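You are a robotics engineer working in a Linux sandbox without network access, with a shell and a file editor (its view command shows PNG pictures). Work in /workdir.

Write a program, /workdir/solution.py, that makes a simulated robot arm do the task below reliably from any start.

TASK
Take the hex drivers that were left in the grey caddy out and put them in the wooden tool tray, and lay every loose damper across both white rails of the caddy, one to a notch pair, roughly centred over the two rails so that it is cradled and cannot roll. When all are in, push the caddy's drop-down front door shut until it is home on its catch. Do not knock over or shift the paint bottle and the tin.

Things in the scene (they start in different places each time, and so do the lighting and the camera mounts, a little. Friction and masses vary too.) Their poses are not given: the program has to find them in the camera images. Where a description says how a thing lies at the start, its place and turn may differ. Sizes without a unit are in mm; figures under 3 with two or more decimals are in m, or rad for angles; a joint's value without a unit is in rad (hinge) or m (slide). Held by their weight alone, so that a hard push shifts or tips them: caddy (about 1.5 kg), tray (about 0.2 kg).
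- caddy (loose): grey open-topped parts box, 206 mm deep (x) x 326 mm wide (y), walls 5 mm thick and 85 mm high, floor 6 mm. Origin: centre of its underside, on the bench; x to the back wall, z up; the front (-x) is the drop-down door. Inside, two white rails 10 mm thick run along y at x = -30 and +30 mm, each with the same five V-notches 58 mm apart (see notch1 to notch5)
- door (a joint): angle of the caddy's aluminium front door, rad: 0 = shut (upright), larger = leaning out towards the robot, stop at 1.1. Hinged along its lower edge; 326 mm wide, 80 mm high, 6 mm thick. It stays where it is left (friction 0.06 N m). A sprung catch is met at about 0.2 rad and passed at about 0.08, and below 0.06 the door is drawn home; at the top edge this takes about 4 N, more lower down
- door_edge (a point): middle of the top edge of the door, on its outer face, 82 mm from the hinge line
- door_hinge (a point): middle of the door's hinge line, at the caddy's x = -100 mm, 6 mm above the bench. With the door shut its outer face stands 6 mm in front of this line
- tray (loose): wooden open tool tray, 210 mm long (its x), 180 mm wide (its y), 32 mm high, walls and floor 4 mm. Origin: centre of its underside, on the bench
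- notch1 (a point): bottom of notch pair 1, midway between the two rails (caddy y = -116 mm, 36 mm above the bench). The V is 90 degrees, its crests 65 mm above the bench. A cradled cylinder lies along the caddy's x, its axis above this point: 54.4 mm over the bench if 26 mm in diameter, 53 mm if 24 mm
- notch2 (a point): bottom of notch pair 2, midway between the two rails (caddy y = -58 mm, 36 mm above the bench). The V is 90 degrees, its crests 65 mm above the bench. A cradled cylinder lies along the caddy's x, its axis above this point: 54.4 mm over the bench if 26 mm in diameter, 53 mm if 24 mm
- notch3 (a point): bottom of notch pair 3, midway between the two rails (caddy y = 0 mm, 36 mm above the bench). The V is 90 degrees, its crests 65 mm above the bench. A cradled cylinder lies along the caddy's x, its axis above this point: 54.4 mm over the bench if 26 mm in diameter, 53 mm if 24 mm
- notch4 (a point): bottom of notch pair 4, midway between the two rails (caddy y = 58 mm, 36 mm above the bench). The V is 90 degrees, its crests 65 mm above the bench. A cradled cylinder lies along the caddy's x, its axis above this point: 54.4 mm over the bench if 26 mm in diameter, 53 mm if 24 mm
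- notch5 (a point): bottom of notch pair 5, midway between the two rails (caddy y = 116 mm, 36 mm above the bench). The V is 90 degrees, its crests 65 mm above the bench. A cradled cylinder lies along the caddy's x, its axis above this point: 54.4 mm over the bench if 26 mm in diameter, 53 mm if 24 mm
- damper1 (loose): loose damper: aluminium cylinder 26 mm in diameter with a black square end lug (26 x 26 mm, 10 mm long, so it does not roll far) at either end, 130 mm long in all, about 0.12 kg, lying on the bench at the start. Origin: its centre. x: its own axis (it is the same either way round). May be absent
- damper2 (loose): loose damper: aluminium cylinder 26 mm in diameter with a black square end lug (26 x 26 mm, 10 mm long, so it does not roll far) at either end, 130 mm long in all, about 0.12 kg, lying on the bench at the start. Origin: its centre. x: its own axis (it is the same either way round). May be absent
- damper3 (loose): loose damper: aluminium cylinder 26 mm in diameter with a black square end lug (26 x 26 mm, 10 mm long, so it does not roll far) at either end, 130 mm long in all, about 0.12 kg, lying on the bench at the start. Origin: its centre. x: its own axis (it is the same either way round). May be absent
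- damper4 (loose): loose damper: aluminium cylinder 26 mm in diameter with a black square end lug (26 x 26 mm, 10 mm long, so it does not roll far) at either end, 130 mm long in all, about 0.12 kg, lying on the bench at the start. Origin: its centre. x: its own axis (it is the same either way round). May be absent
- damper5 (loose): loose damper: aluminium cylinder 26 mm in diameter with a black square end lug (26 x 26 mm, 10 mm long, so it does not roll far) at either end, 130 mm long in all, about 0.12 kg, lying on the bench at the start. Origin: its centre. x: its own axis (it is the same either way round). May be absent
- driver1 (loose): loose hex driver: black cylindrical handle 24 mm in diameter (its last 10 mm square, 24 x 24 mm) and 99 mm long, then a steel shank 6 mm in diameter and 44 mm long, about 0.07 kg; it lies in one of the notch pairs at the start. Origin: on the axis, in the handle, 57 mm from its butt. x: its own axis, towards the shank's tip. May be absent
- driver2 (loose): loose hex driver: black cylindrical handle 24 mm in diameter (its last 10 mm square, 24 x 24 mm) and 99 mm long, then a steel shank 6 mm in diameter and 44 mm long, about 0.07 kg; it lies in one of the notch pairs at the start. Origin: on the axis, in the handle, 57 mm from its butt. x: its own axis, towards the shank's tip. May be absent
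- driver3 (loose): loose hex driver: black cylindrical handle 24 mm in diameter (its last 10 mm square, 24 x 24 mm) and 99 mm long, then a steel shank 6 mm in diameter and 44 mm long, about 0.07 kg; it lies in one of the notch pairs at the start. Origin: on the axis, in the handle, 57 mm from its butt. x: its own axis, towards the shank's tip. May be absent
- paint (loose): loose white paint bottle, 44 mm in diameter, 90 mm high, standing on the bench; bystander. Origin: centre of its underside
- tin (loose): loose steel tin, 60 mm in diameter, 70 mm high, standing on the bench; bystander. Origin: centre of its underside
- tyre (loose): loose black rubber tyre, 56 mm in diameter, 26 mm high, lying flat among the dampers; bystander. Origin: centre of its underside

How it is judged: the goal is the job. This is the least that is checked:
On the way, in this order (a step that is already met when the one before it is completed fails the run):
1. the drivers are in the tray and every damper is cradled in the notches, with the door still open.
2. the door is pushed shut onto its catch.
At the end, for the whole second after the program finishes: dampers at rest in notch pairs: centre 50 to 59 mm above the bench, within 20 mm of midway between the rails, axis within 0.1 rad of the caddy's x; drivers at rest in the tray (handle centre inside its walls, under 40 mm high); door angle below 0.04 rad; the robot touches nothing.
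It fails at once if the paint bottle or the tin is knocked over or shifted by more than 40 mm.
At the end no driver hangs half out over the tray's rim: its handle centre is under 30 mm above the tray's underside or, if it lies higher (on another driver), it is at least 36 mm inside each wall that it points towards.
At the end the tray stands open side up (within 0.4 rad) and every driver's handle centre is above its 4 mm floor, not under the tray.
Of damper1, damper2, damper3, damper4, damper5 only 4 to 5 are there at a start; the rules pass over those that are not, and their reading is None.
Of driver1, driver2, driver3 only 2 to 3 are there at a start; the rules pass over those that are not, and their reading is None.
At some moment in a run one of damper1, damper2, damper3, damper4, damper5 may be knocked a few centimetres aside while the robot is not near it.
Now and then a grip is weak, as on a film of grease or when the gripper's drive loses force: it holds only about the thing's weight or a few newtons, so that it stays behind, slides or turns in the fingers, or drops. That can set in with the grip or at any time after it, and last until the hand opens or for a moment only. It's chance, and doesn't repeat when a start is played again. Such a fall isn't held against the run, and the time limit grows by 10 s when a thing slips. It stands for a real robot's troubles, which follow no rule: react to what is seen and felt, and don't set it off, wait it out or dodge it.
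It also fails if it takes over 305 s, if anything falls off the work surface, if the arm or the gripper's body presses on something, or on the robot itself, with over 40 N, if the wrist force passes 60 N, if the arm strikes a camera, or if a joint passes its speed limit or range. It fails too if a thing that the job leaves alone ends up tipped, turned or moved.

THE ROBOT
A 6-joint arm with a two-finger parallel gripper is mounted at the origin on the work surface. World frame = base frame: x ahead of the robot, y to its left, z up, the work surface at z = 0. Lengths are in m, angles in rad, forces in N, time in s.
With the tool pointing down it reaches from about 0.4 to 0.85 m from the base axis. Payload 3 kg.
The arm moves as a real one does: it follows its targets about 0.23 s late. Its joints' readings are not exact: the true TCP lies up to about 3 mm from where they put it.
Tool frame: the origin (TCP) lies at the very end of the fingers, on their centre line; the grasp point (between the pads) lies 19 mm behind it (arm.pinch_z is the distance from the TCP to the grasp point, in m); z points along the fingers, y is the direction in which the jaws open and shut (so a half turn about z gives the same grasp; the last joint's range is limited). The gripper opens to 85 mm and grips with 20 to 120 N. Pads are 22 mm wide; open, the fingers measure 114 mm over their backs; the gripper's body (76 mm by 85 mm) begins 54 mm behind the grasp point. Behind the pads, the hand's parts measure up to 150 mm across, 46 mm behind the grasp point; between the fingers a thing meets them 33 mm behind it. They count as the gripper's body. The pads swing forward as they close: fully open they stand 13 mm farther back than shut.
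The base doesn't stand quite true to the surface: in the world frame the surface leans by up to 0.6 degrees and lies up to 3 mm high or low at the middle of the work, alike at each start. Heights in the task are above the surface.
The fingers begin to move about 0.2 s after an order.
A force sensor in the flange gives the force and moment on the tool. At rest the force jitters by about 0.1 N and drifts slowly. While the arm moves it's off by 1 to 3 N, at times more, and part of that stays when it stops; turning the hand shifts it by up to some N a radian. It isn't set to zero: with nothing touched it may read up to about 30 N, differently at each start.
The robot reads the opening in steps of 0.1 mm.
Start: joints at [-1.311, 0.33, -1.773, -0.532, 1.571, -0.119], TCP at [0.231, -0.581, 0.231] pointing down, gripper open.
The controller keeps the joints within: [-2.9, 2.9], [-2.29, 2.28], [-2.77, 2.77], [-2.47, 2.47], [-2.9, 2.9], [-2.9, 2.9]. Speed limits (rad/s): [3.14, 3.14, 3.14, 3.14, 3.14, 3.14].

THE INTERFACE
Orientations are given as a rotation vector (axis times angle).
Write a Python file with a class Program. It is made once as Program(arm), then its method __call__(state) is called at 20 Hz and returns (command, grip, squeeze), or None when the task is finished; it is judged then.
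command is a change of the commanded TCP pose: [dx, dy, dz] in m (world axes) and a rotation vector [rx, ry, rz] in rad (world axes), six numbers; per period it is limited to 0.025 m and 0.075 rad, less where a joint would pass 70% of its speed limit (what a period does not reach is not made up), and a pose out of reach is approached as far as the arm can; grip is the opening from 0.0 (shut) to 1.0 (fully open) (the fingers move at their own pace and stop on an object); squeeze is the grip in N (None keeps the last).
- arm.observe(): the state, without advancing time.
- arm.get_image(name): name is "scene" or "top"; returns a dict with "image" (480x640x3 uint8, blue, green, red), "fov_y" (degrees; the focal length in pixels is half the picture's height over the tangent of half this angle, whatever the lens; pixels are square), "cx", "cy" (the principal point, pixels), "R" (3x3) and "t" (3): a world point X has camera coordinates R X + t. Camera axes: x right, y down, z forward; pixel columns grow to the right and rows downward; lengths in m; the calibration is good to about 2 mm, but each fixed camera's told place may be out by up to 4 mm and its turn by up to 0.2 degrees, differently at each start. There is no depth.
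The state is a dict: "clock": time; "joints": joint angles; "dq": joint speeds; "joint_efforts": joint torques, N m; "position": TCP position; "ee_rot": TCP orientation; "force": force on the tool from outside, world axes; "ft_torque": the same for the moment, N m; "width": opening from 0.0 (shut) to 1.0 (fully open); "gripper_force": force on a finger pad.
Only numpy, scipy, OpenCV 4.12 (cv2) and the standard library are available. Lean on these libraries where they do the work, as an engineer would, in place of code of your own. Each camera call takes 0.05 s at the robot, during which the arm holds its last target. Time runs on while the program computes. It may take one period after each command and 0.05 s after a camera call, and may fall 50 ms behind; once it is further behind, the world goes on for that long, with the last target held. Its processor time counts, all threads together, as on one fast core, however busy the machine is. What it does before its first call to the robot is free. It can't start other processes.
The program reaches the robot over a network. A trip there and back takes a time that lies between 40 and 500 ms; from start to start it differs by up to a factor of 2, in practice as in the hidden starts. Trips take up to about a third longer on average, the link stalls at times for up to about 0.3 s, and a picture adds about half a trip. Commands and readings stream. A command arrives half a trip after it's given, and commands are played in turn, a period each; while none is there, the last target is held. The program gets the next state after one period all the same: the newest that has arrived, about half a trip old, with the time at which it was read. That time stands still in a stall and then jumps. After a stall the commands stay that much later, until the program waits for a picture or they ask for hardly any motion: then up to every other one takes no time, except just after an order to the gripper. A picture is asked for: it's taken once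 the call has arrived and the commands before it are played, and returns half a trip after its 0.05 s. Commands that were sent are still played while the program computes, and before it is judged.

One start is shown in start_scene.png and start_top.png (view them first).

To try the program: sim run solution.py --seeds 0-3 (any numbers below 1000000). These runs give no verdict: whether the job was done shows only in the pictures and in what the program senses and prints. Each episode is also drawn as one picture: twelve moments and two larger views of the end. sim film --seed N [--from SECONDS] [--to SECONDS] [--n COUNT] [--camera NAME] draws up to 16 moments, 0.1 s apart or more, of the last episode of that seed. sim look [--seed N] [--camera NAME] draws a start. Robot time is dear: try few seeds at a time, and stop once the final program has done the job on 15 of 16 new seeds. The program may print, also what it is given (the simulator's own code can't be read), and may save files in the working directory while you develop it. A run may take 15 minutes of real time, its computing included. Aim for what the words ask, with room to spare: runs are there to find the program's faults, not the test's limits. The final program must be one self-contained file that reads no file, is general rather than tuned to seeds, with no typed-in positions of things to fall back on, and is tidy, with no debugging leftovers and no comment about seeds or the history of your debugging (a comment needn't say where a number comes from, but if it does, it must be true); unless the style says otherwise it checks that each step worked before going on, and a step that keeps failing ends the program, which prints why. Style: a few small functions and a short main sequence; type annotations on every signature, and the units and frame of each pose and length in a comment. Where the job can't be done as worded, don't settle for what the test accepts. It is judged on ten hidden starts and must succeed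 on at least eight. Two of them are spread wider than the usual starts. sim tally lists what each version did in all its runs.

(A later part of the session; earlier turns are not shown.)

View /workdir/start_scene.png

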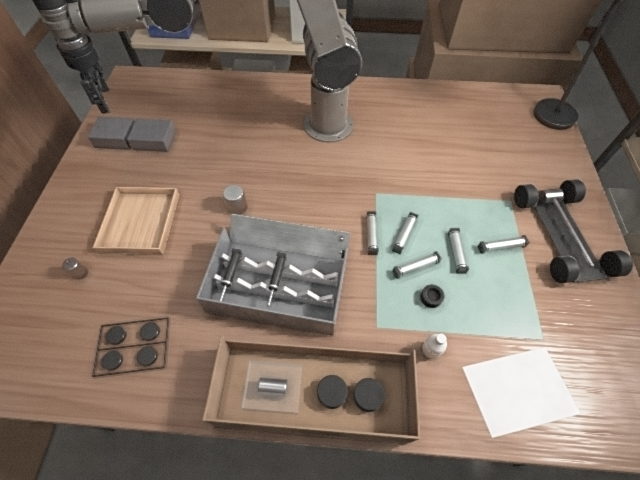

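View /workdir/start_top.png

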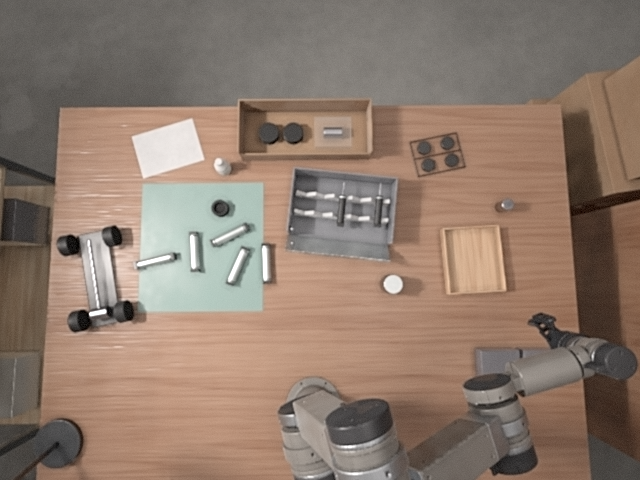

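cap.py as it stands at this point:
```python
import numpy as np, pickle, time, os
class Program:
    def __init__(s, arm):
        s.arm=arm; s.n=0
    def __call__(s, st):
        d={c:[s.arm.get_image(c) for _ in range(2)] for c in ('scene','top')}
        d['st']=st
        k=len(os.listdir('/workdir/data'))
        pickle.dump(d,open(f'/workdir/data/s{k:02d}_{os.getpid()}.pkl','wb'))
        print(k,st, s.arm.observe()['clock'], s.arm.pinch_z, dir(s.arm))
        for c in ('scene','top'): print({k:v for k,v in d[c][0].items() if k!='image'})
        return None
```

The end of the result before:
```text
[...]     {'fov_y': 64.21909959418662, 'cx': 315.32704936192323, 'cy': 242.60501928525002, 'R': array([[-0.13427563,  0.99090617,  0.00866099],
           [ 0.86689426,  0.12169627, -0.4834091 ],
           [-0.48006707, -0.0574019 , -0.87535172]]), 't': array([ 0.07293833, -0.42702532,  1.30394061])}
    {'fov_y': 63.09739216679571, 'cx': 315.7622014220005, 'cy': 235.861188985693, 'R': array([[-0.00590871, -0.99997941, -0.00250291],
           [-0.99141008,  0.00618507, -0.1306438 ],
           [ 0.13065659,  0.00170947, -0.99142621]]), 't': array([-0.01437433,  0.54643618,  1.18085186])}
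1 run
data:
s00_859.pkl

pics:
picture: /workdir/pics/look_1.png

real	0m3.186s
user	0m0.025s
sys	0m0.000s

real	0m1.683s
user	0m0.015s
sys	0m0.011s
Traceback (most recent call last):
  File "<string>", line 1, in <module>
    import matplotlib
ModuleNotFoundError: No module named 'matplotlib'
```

```bash
cd /workdir; sed -i '/print(k,st/d;/for c in (.scene.,.top.): print/d' cap.py; sed -i 's/        return None/        print(k, s.arm.observe()["clock"]); return None/' cap.py; sim run cap.py --seeds 1-15 | grep -v -e peaks -e printed; ls data pics
```

View /workdir/pics/look_1.png

```text
seed 1: ran (1.77 s)
    1 0.45
seed 2: ran (1.93 s)
    4 0.6083
seed 3: ran (1.77 s)
    2 0.4583
seed 4: ran (1.77 s)
    3 0.45
seed 5: ran (2.09 s)
    5 0.7583
seed 6: ran (1.88 s)
    7 0.55
seed 7: ran (1.93 s)
    6 0.6
seed 8: ran (1.85 s)
    8 0.525
seed 9: ran (1.77 s)
    9 0.45
seed 10: ran (1.85 s)
    11 0.525
seed 11: ran (1.9 s)
    10 0.5667
seed 12: ran (1.76 s)
    12 0.4333
seed 13: ran (1.87 s)
    14 0.5417
seed 14: ran (1.76 s)
    13 0.4333
seed 15: ran (1.77 s)
    15 0.45
15 run
data:
s00_859.pkl
s01_1123.pkl
s02_1124.pkl
s03_1127.pkl
s04_1126.pkl
s05_1875.pkl
s06_1880.pkl
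s07_1878.pkl
s08_1884.pkl
s09_2628.pkl
s10_2632.pkl
s11_2631.pkl
s12_2637.pkl
s13_3381.pkl
s14_3380.pkl
s15_3386.pkl

pics:
look_1.png
```

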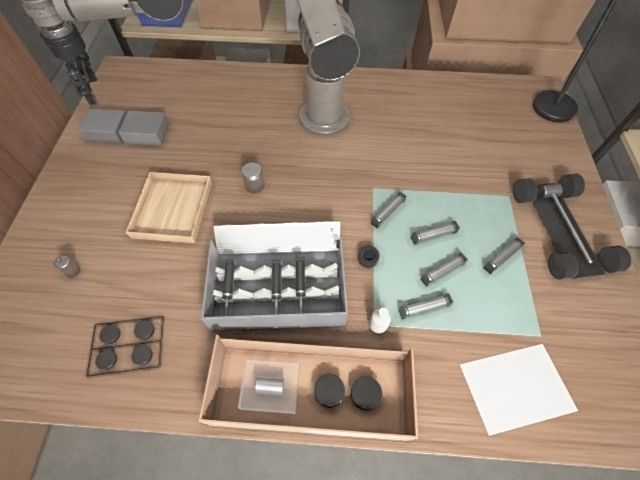

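```bash
cd /workdir; cat > u.py <<'E'
import pickle,glob,cv2,numpy as np
def load(): return [pickle.load(open(f,'rb')) for f in sorted(glob.glob('data/s*.pkl'))]
def grid(ims,n):
    ims=list(ims)
    while len(ims)%n: ims.append(np.zeros_like(ims[0]))
    return np.vstack([np.hstack(ims[i:i+n]) for i in range(0,len(ims),n)])
E
python3 -c "
from u import *
D=load()
cv2.imwrite('pics/a.png',grid([d['top'][0]['image'][120:360,90:560] for d in D],4))
cv2.imwrite('pics/b.png',grid([d['scene'][0]['image'][140:380,80:550] for d in D],4))
for d in D:
  for c in ('top','scene'):
    i=d[c][0]; print(c,round(i['fov_y'],2),round(i['cx'],1),round(i['cy'],1),(-i['R'].T@i['t']).round(3),np.std(i['image'].astype(float)-d[c][1]['image']).round(2),end=' | ')
  print()
"
```

View /workdir/pics/a.png

View /workdir/pics/b.png

```text
top 63.1 315.8 235.9 [ 0.387 -0.02   1.242] 2.83 | scene 64.22 315.3 242.6 [1.006 0.055 0.934] 2.8 | 
top 63.1 315.8 235.9 [ 0.372 -0.01   1.265] 2.92 | scene 64.22 315.3 242.6 [1.008 0.033 0.898] 2.66 | 
top 63.1 315.8 235.9 [ 0.395 -0.009  1.269] 2.79 | scene 64.22 315.3 242.6 [1.025 0.043 0.923] 2.72 | 
top 63.1 315.8 235.9 [ 0.373 -0.023  1.269] 2.78 | scene 64.22 315.3 242.6 [1.022 0.069 0.921] 2.83 | 
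top 63.1 315.8 235.9 [0.382 0.008 1.268] 2.93 | scene 64.22 315.3 242.6 [1.026 0.059 0.922] 2.76 | 
top 63.1 315.8 235.9 [0.381 0.002 1.256] 3.02 | scene 64.22 315.3 242.6 [1.011 0.041 0.921] 2.79 | 
top 63.1 315.8 235.9 [ 0.37  -0.018  1.248] 2.9 | scene 64.22 315.3 242.6 [1.001 0.036 0.896] 2.89 | 
top 63.1 315.8 235.9 [ 0.409 -0.024  1.257] 2.87 | scene 64.22 315.3 242.6 [1.007 0.047 0.927] 2.83 | 
top 63.1 315.8 235.9 [0.403 0.    1.259] 3.25 | scene 64.22 315.3 242.6 [1.038 0.053 0.896] 2.67 | 
top 63.1 315.8 235.9 [ 0.38  -0.011  1.268] 2.94 | scene 64.22 315.3 242.6 [1.015 0.061 0.908] 2.71 | 
top 63.1 315.8 235.9 [ 0.379 -0.018  1.274] 3.21 | scene 64.22 315.3 242.6 [1.001 0.07  0.921] 2.7 | 
top 63.1 315.8 235.9 [ 0.408 -0.018  1.275] 3.05 | scene 64.22 315.3 242.6 [1.009 0.058 0.919] 2.75 | 
top 63.1 315.8 235.9 [ 0.392 -0.003  1.258] 2.92 | scene 64.22 315.3 242.6 [1.013 0.059 0.932] 2.85 | 
top 63.1 315.8 235.9 [ 0.403 -0.012  1.261] 3.13 | scene 64.22 315.3 242.6 [1.025 0.043 0.915] 2.65 | 
top 63.1 315.8 235.9 [ 0.406 -0.013  1.27 ] 2.98 | scene 64.22 315.3 242.6 [1.031 0.054 0.925] 2.9 | 
top 63.1 315.8 235.9 [ 0.378 -0.005  1.269] 2.87 | scene 64.22 315.3 242.6 [1.009 0.03  0.908] 2.76 |
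```

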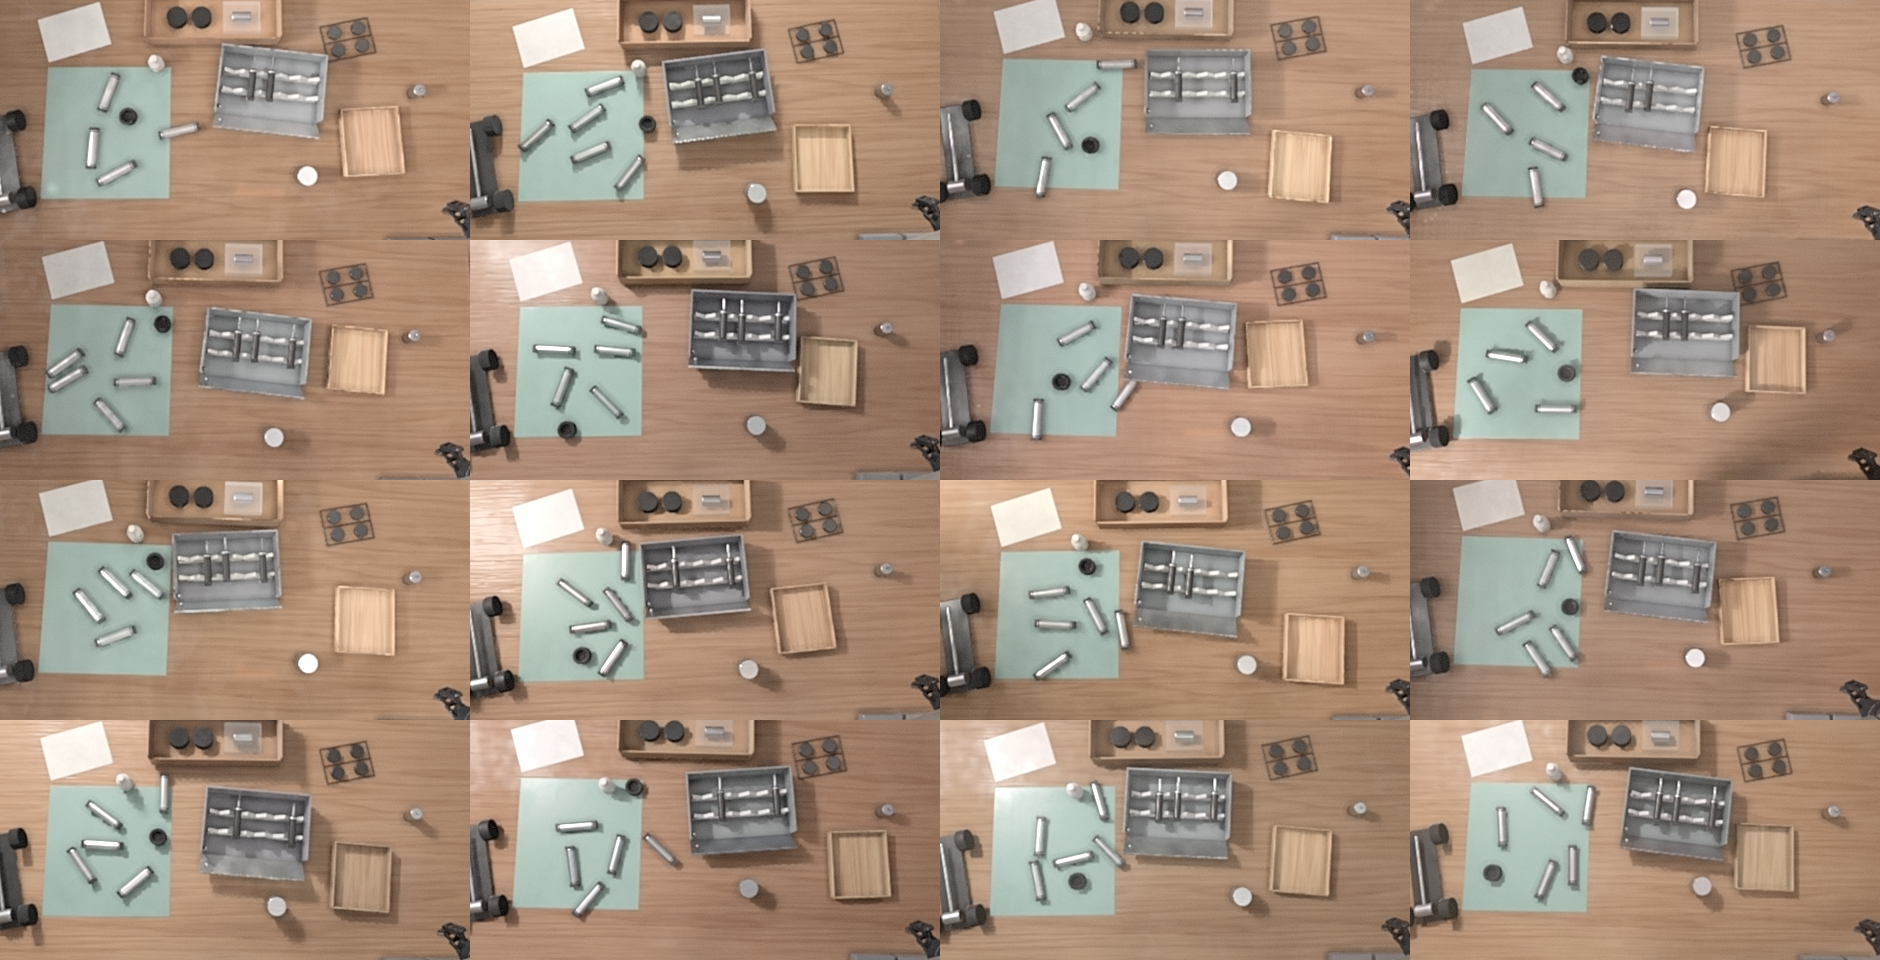

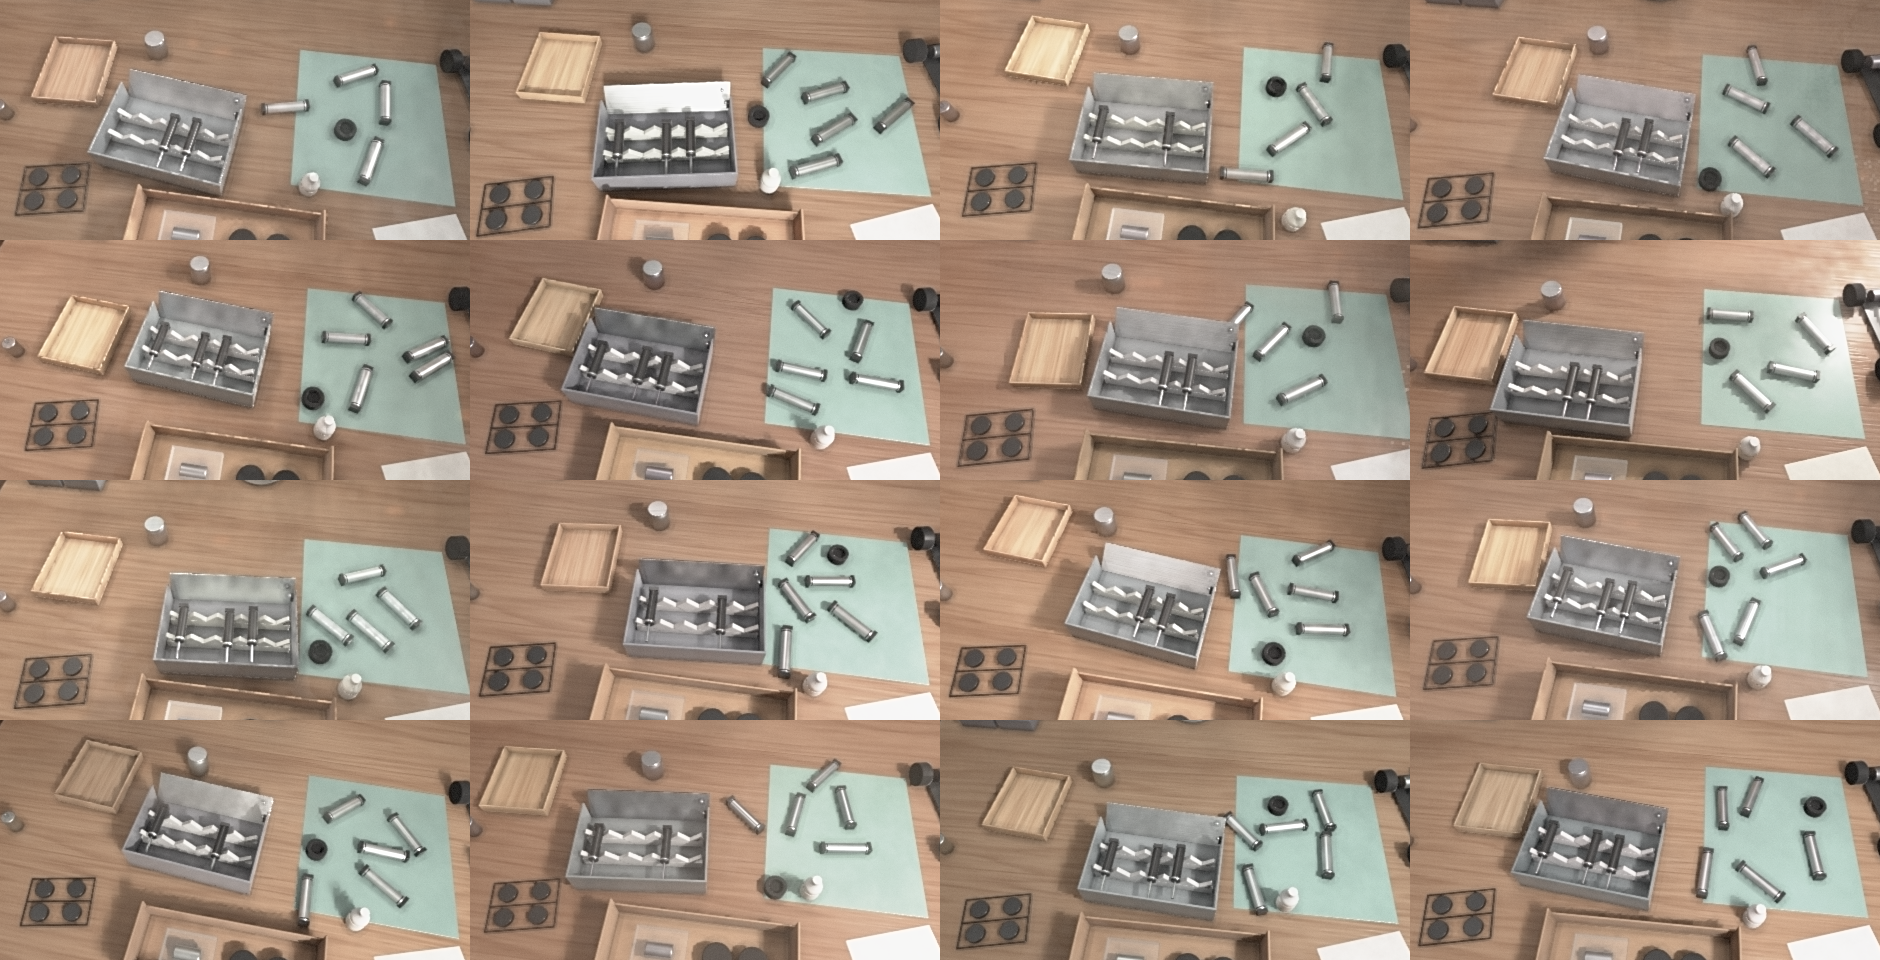

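```bash
cd /workdir; cat >> u.py <<'E'
def avg(d,c): 
    o=dict(d[c][0]); o['image']=np.mean([i['image'] for i in d[c]],0).astype(np.float32); return o
def proj(c,P,k=0):
    q=P@c['R'].T+c['t']; u=q[...,:2]/q[...,2:]; u=u*(1+k*(u**2).sum(-1,keepdims=True))
    return u*240/np.tan(np.radians(c['fov_y']/2))+[c['cx'],c['cy']]
def ortho(c,z,x0,x1,y0,y1,r,k=0):
    X,Y=np.meshgrid(np.arange(x1,x0,-r),np.arange(y1,y0,-r),indexing='ij')
    m=proj(c,np.dstack([X,Y,X*0+z]),k).astype(np.float32)
    return cv2.remap(c['image'],m,None,cv2.INTER_CUBIC)
E
python3 -c "
from u import *
D=load()
cv2.imwrite('pics/a.png',grid([ortho(avg(D[i],c),0.0,-.2,1.1,-.95,.95,.002) for i in (0,5) for c in ('top','scene')],2))
cv2.imwrite('pics/b.png',grid([ortho(avg(D[i],c),0.03,.33,.78,-.5,.5,.001) for i in (0,9,12) for c in ('top','scene')],2))
"
```

View /workdir/pics/a.png

View /workdir/pics/b.png

```text
[ WARN:0@0.186] global loadsave.cpp:1063 imwrite_ Unsupported depth image for selected encoder is fallbacked to CV_8U.
```

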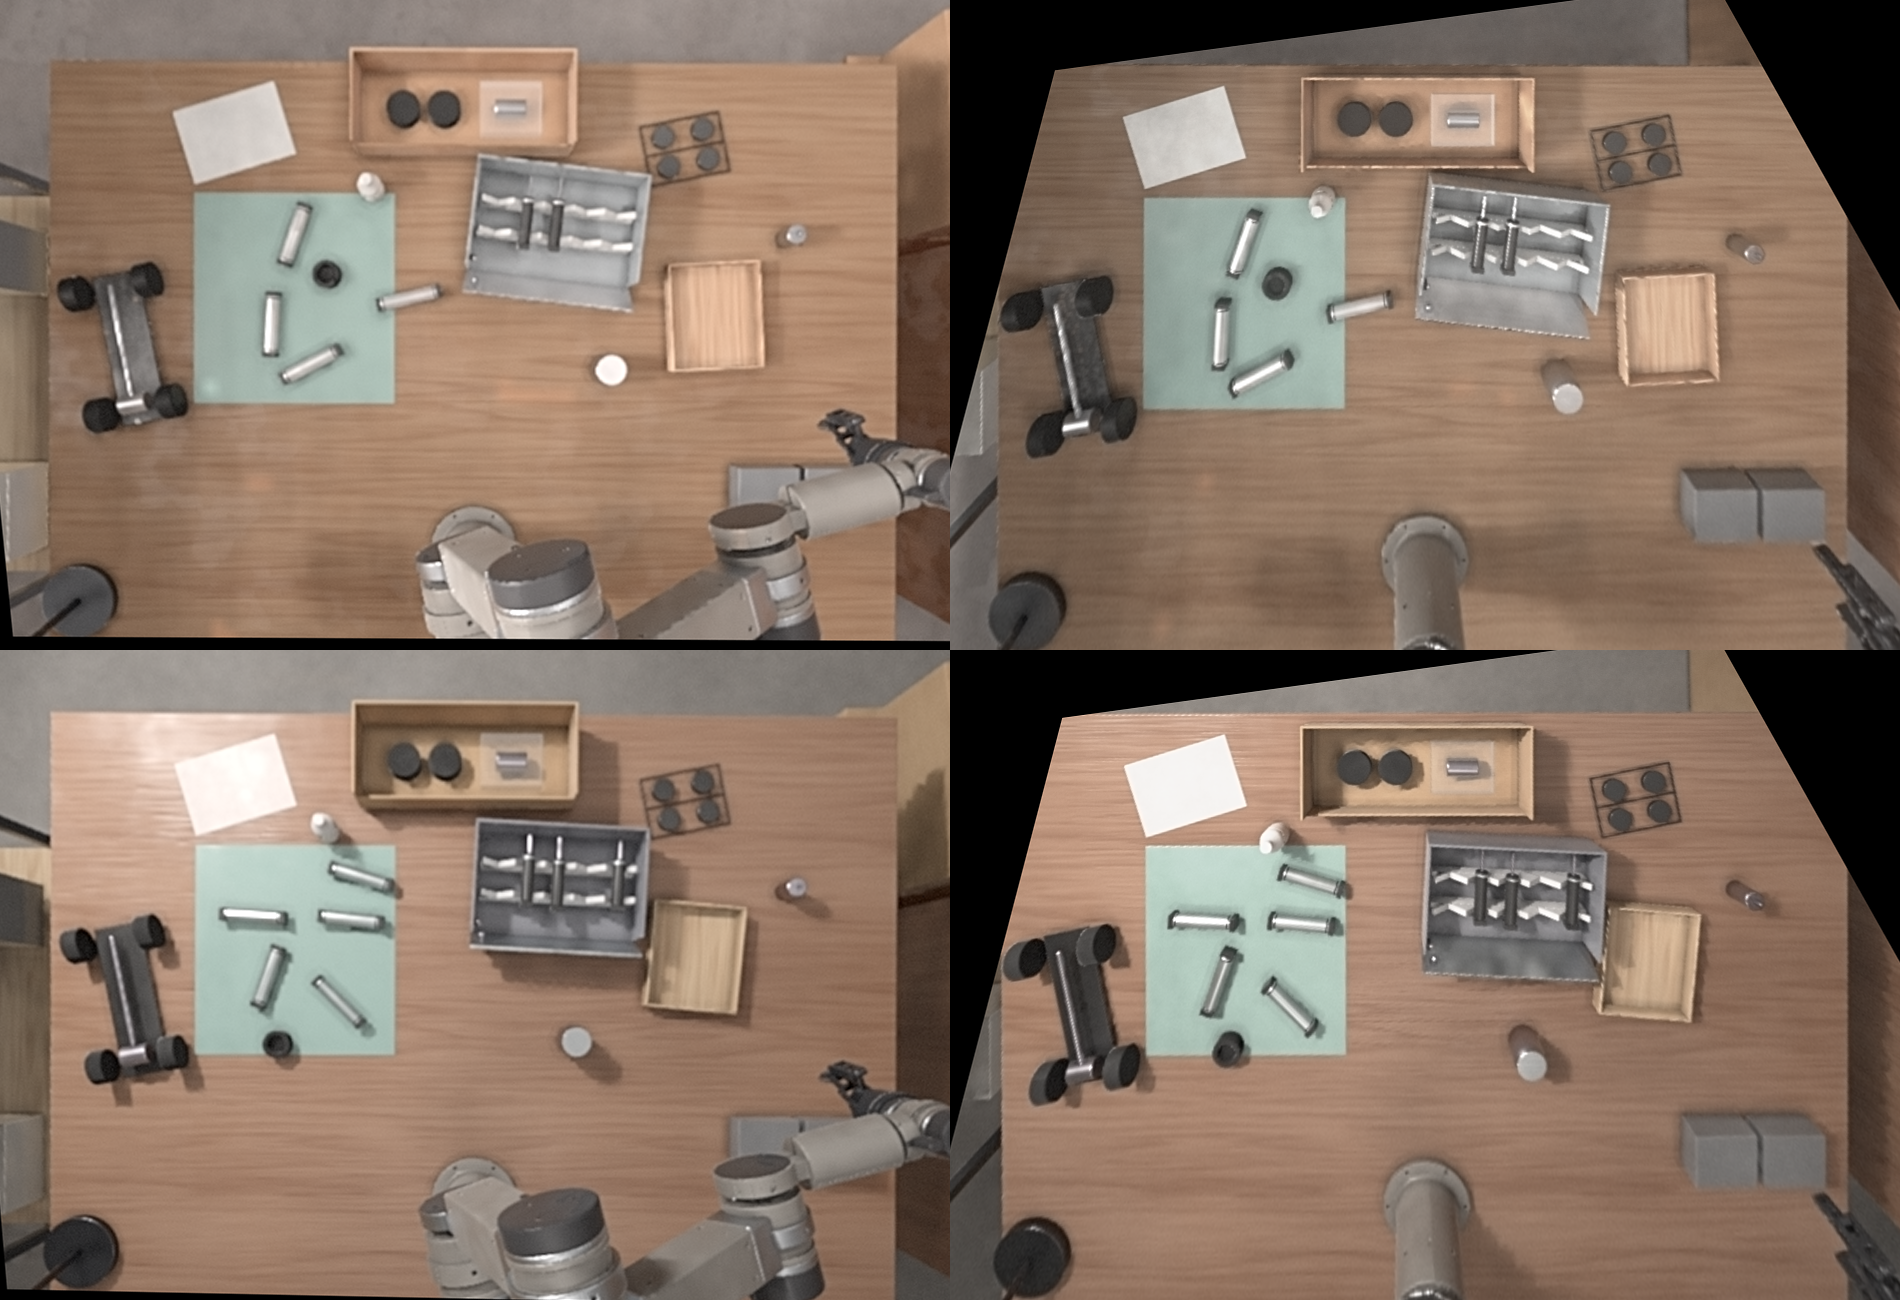

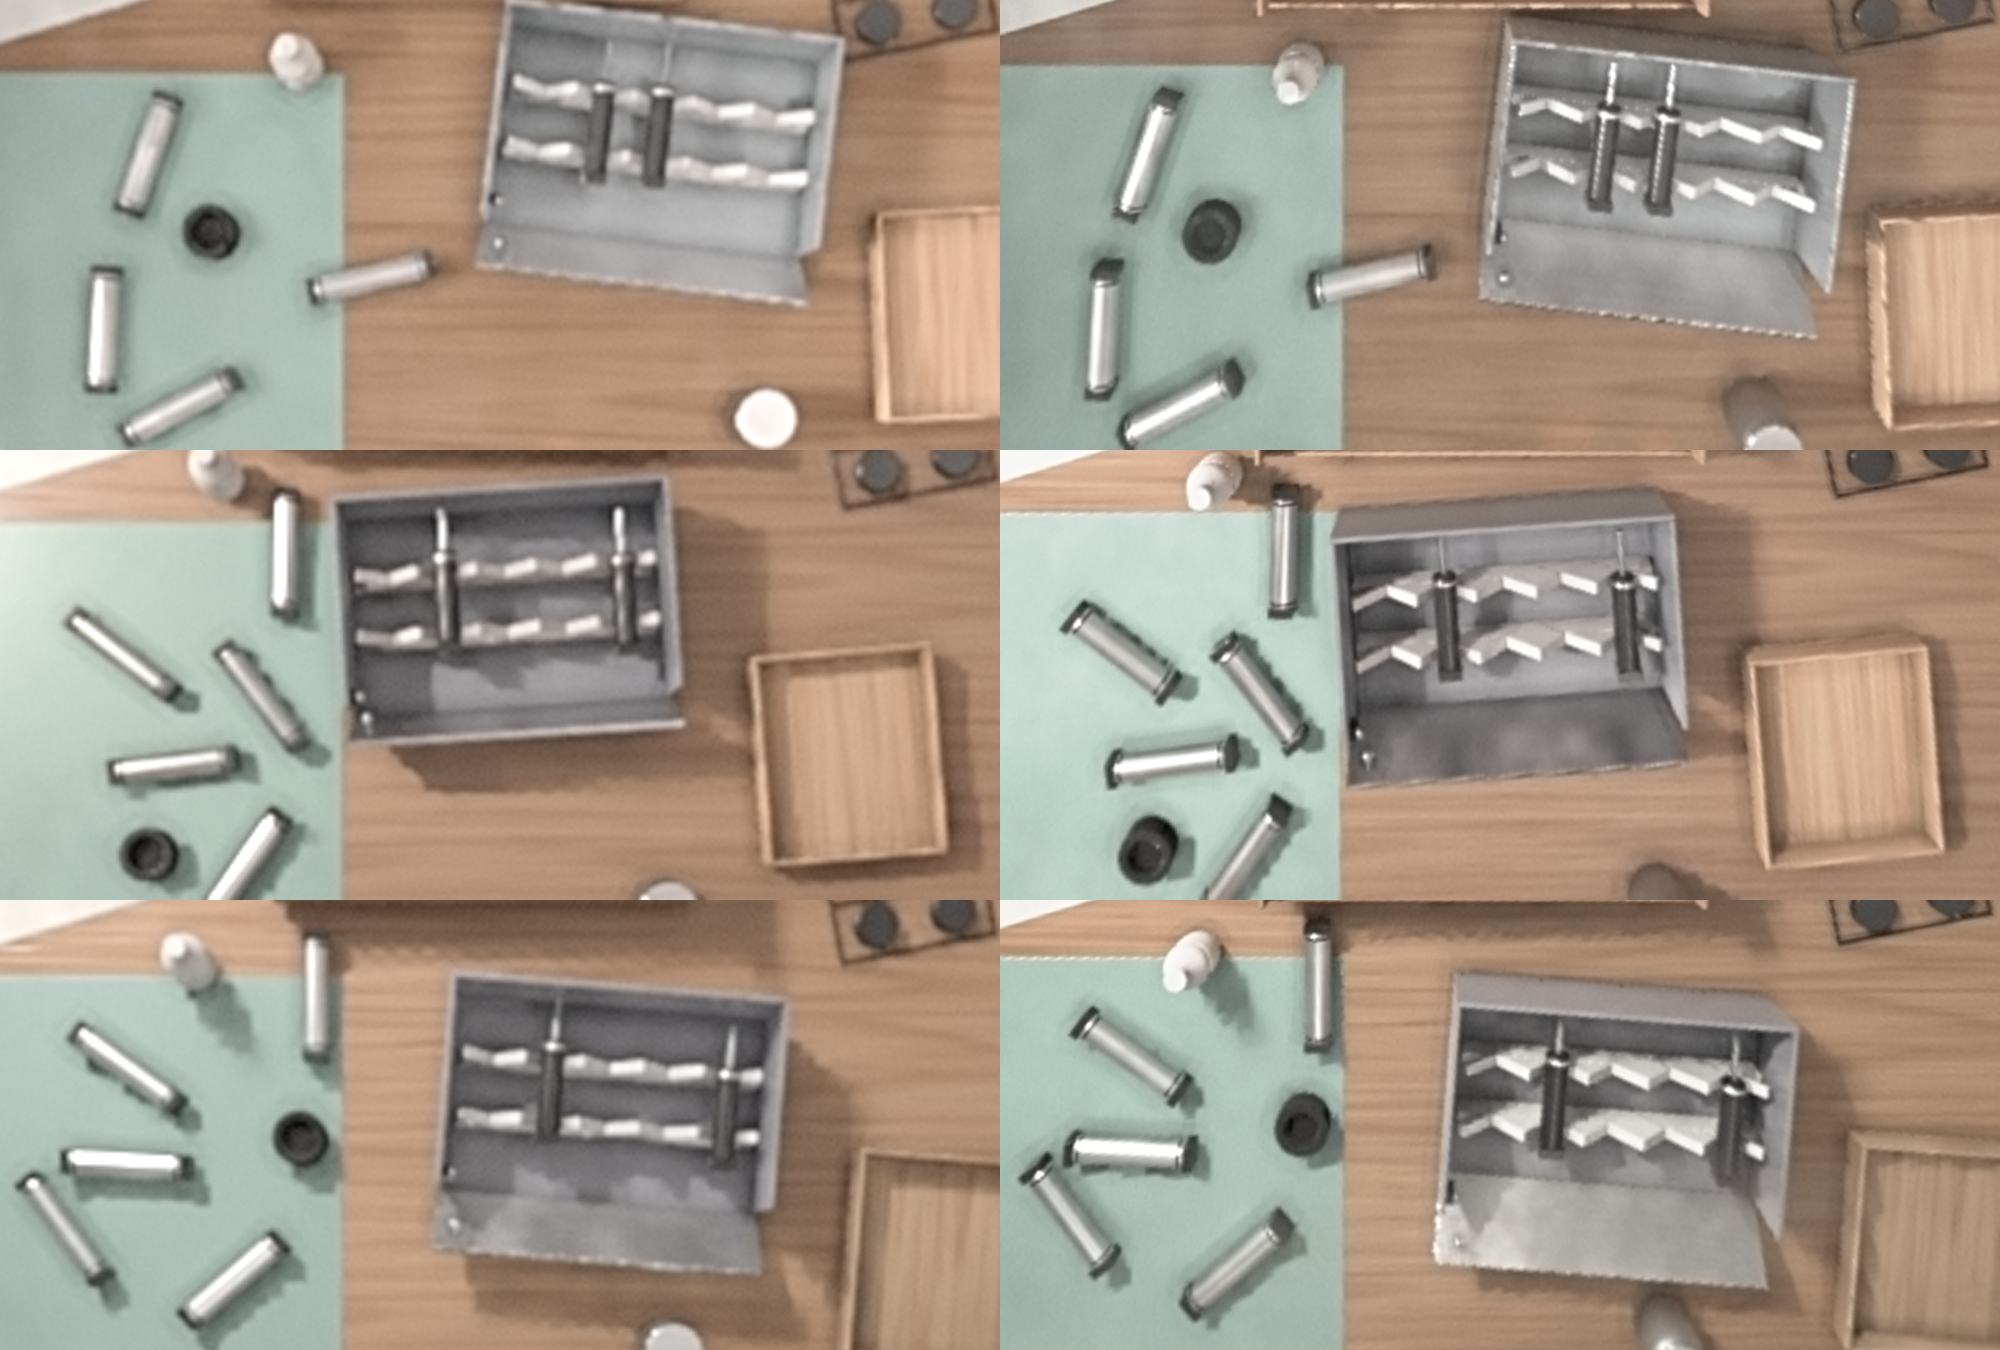

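```bash
cd /workdir; cat > exp1.py <<'E'
import numpy as np, pickle
from scipy.spatial.transform import Rotation as Rot
def down(yaw,pitch=0,roll=0): return Rot.from_euler('ZYX',[yaw,pitch,np.pi+roll])
class Program:
    def __init__(s, arm):
        s.arm=arm; s.g=s.main(); s.log=[]; s.grip=1.; s.pics=[]; s.tag=''
    def __call__(s, st):
        s.st=st
        if not s.log: s.p=st['position'].copy(); s.r=Rot.from_rotvec(st['ee_rot'])
        s.log.append(dict(st,cmd=s.p.copy(),tag=s.tag,grip=s.grip))
        try: c=next(s.g)
        except StopIteration:
            pickle.dump((s.log,s.pics),open('/workdir/data/e1.pkl','wb')); return None
        return c,s.grip,40
    def step(s,p,r):
        c=np.r_[p-s.p,(r*s.r.inv()).as_rotvec()]; s.p=np.array(p,float); s.r=r; return c
    def move(s,p,r=None,v=.3):
        r=r or s.r; p0,r0=s.p.copy(),s.r; w=(r*r0.inv()).as_rotvec(); p=np.array(p)
        n=int(max(np.linalg.norm(p-p0)/v,np.linalg.norm(w)/.9,.3)*1.5*20)+1
        for i in range(1,n+1):
            a=i/n; a=a*a*(3-2*a); yield s.step(p0+a*(p-p0),Rot.from_rotvec(a*w)*r0)
    def wait(s,t):
        for _ in range(int(t*20)): yield np.zeros(6)
    def pic(s):
        d={c:[s.arm.get_image(c) for _ in range(2)] for c in ('scene','top')}; d['st']=s.arm.observe(); s.pics.append(d)
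    def main(s):
        s.pic()
        yield from s.move([.33,-.42,.2],down(-.6)); yield from s.wait(.6); s.pic()
        s.grip=0
        for i,(x,y) in enumerate([(.62,-.5),(.39,0.0),(.68,.075),(.68,.48),(.42,.5)]):
            yield from s.move([x,y,.16],down(0))
            yield from s.move([x,y,.012]); yield from s.wait(.7)
            if i in(1,2): s.pic()
            f0=s.st['force'].copy(); s.tag=f't{i}'
            while s.st['force'][2]-f0[2]<4 and s.p[2]>-.012: yield s.step(s.p-[0,0,.0004],s.r)
            yield from s.wait(.5); s.tag=''
            yield from s.move([x,y,.16])
        yield from s.move([.45,.1,.16],down(0)); 
        for g in (.3,.5,1.):
            s.grip=g; yield from s.wait(1.); s.pic()
        s.grip=.5
        yield from s.move([.45,.1,.13],down(0,-.7)); yield from s.wait(.6); s.pic()
        s.grip=0; yield from s.wait(1.); s.pic()
E
sim run exp1.py --seeds 0; python3 -c "
from u import *
np.set_printoptions(precision=2,suppress=True,linewidth=200)
L,P=pickle.load(open('data/e1.pkl','rb'))
for t in range(5):
  l=[e for e in L if e['tag']==f't{t}']
  print(t)
  for e in l[::2][-13:]: print(round(e['clock'],2),e['cmd']*1e3,e['position']*1e3,e['force']-l[0]['force'])
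print()
for e in L[:260:4]: print(round(e['clock'],2),e['cmd']*1e3,e['position']*1e3,e['force']-L[0]['force'],e['grip'],round(e['width'],3),e['joints'])
for d in P: print(d['st']['width'],d['st']['position'])
cv2.imwrite('pics/a.png',grid([d[c][0]['image'] for d in P[1:4] for c in ('top','scene')],2))
o=[]
for d in P[2:]:
  for c in ('top','scene'):
    a=avg(d,c); u=proj(a,d['st']['position']); im=cv2.resize(cv2.getRectSubPix(a['image'],(80,80),tuple(u)),None,fx=5,fy=5,interpolation=cv2.INTER_CUBIC); cv2.circle(im,(200,200),3,(0,0,255),-1); o.append(im.clip(0,255).astype('uint8'))
cv2.imwrite('pics/b.png',grid(o,4))
"
```

View /workdir/pics/a.png

View /workdir/pics/b.png

```text
seed 0: stopped at 8.56 s: the force at the wrist passed 60 N (8.56 s)
  peaks (forces smoothed over 0.04 s; joint_speed as a share of its limit): {'wrist_N': 60.2, 'joint_speed': 0.3}
seed 0 drawn, picture: /workdir/pics/film_17_0.png
1 run
Traceback (most recent call last):
  File "<string>", line 4, in <module>
    L,P=pickle.load(open('data/e1.pkl','rb'))
                    ~~~~^^^^^^^^^^^^^^^^^^^^
FileNotFoundError: [Errno 2] No such file or directory: 'data/e1.pkl'
```

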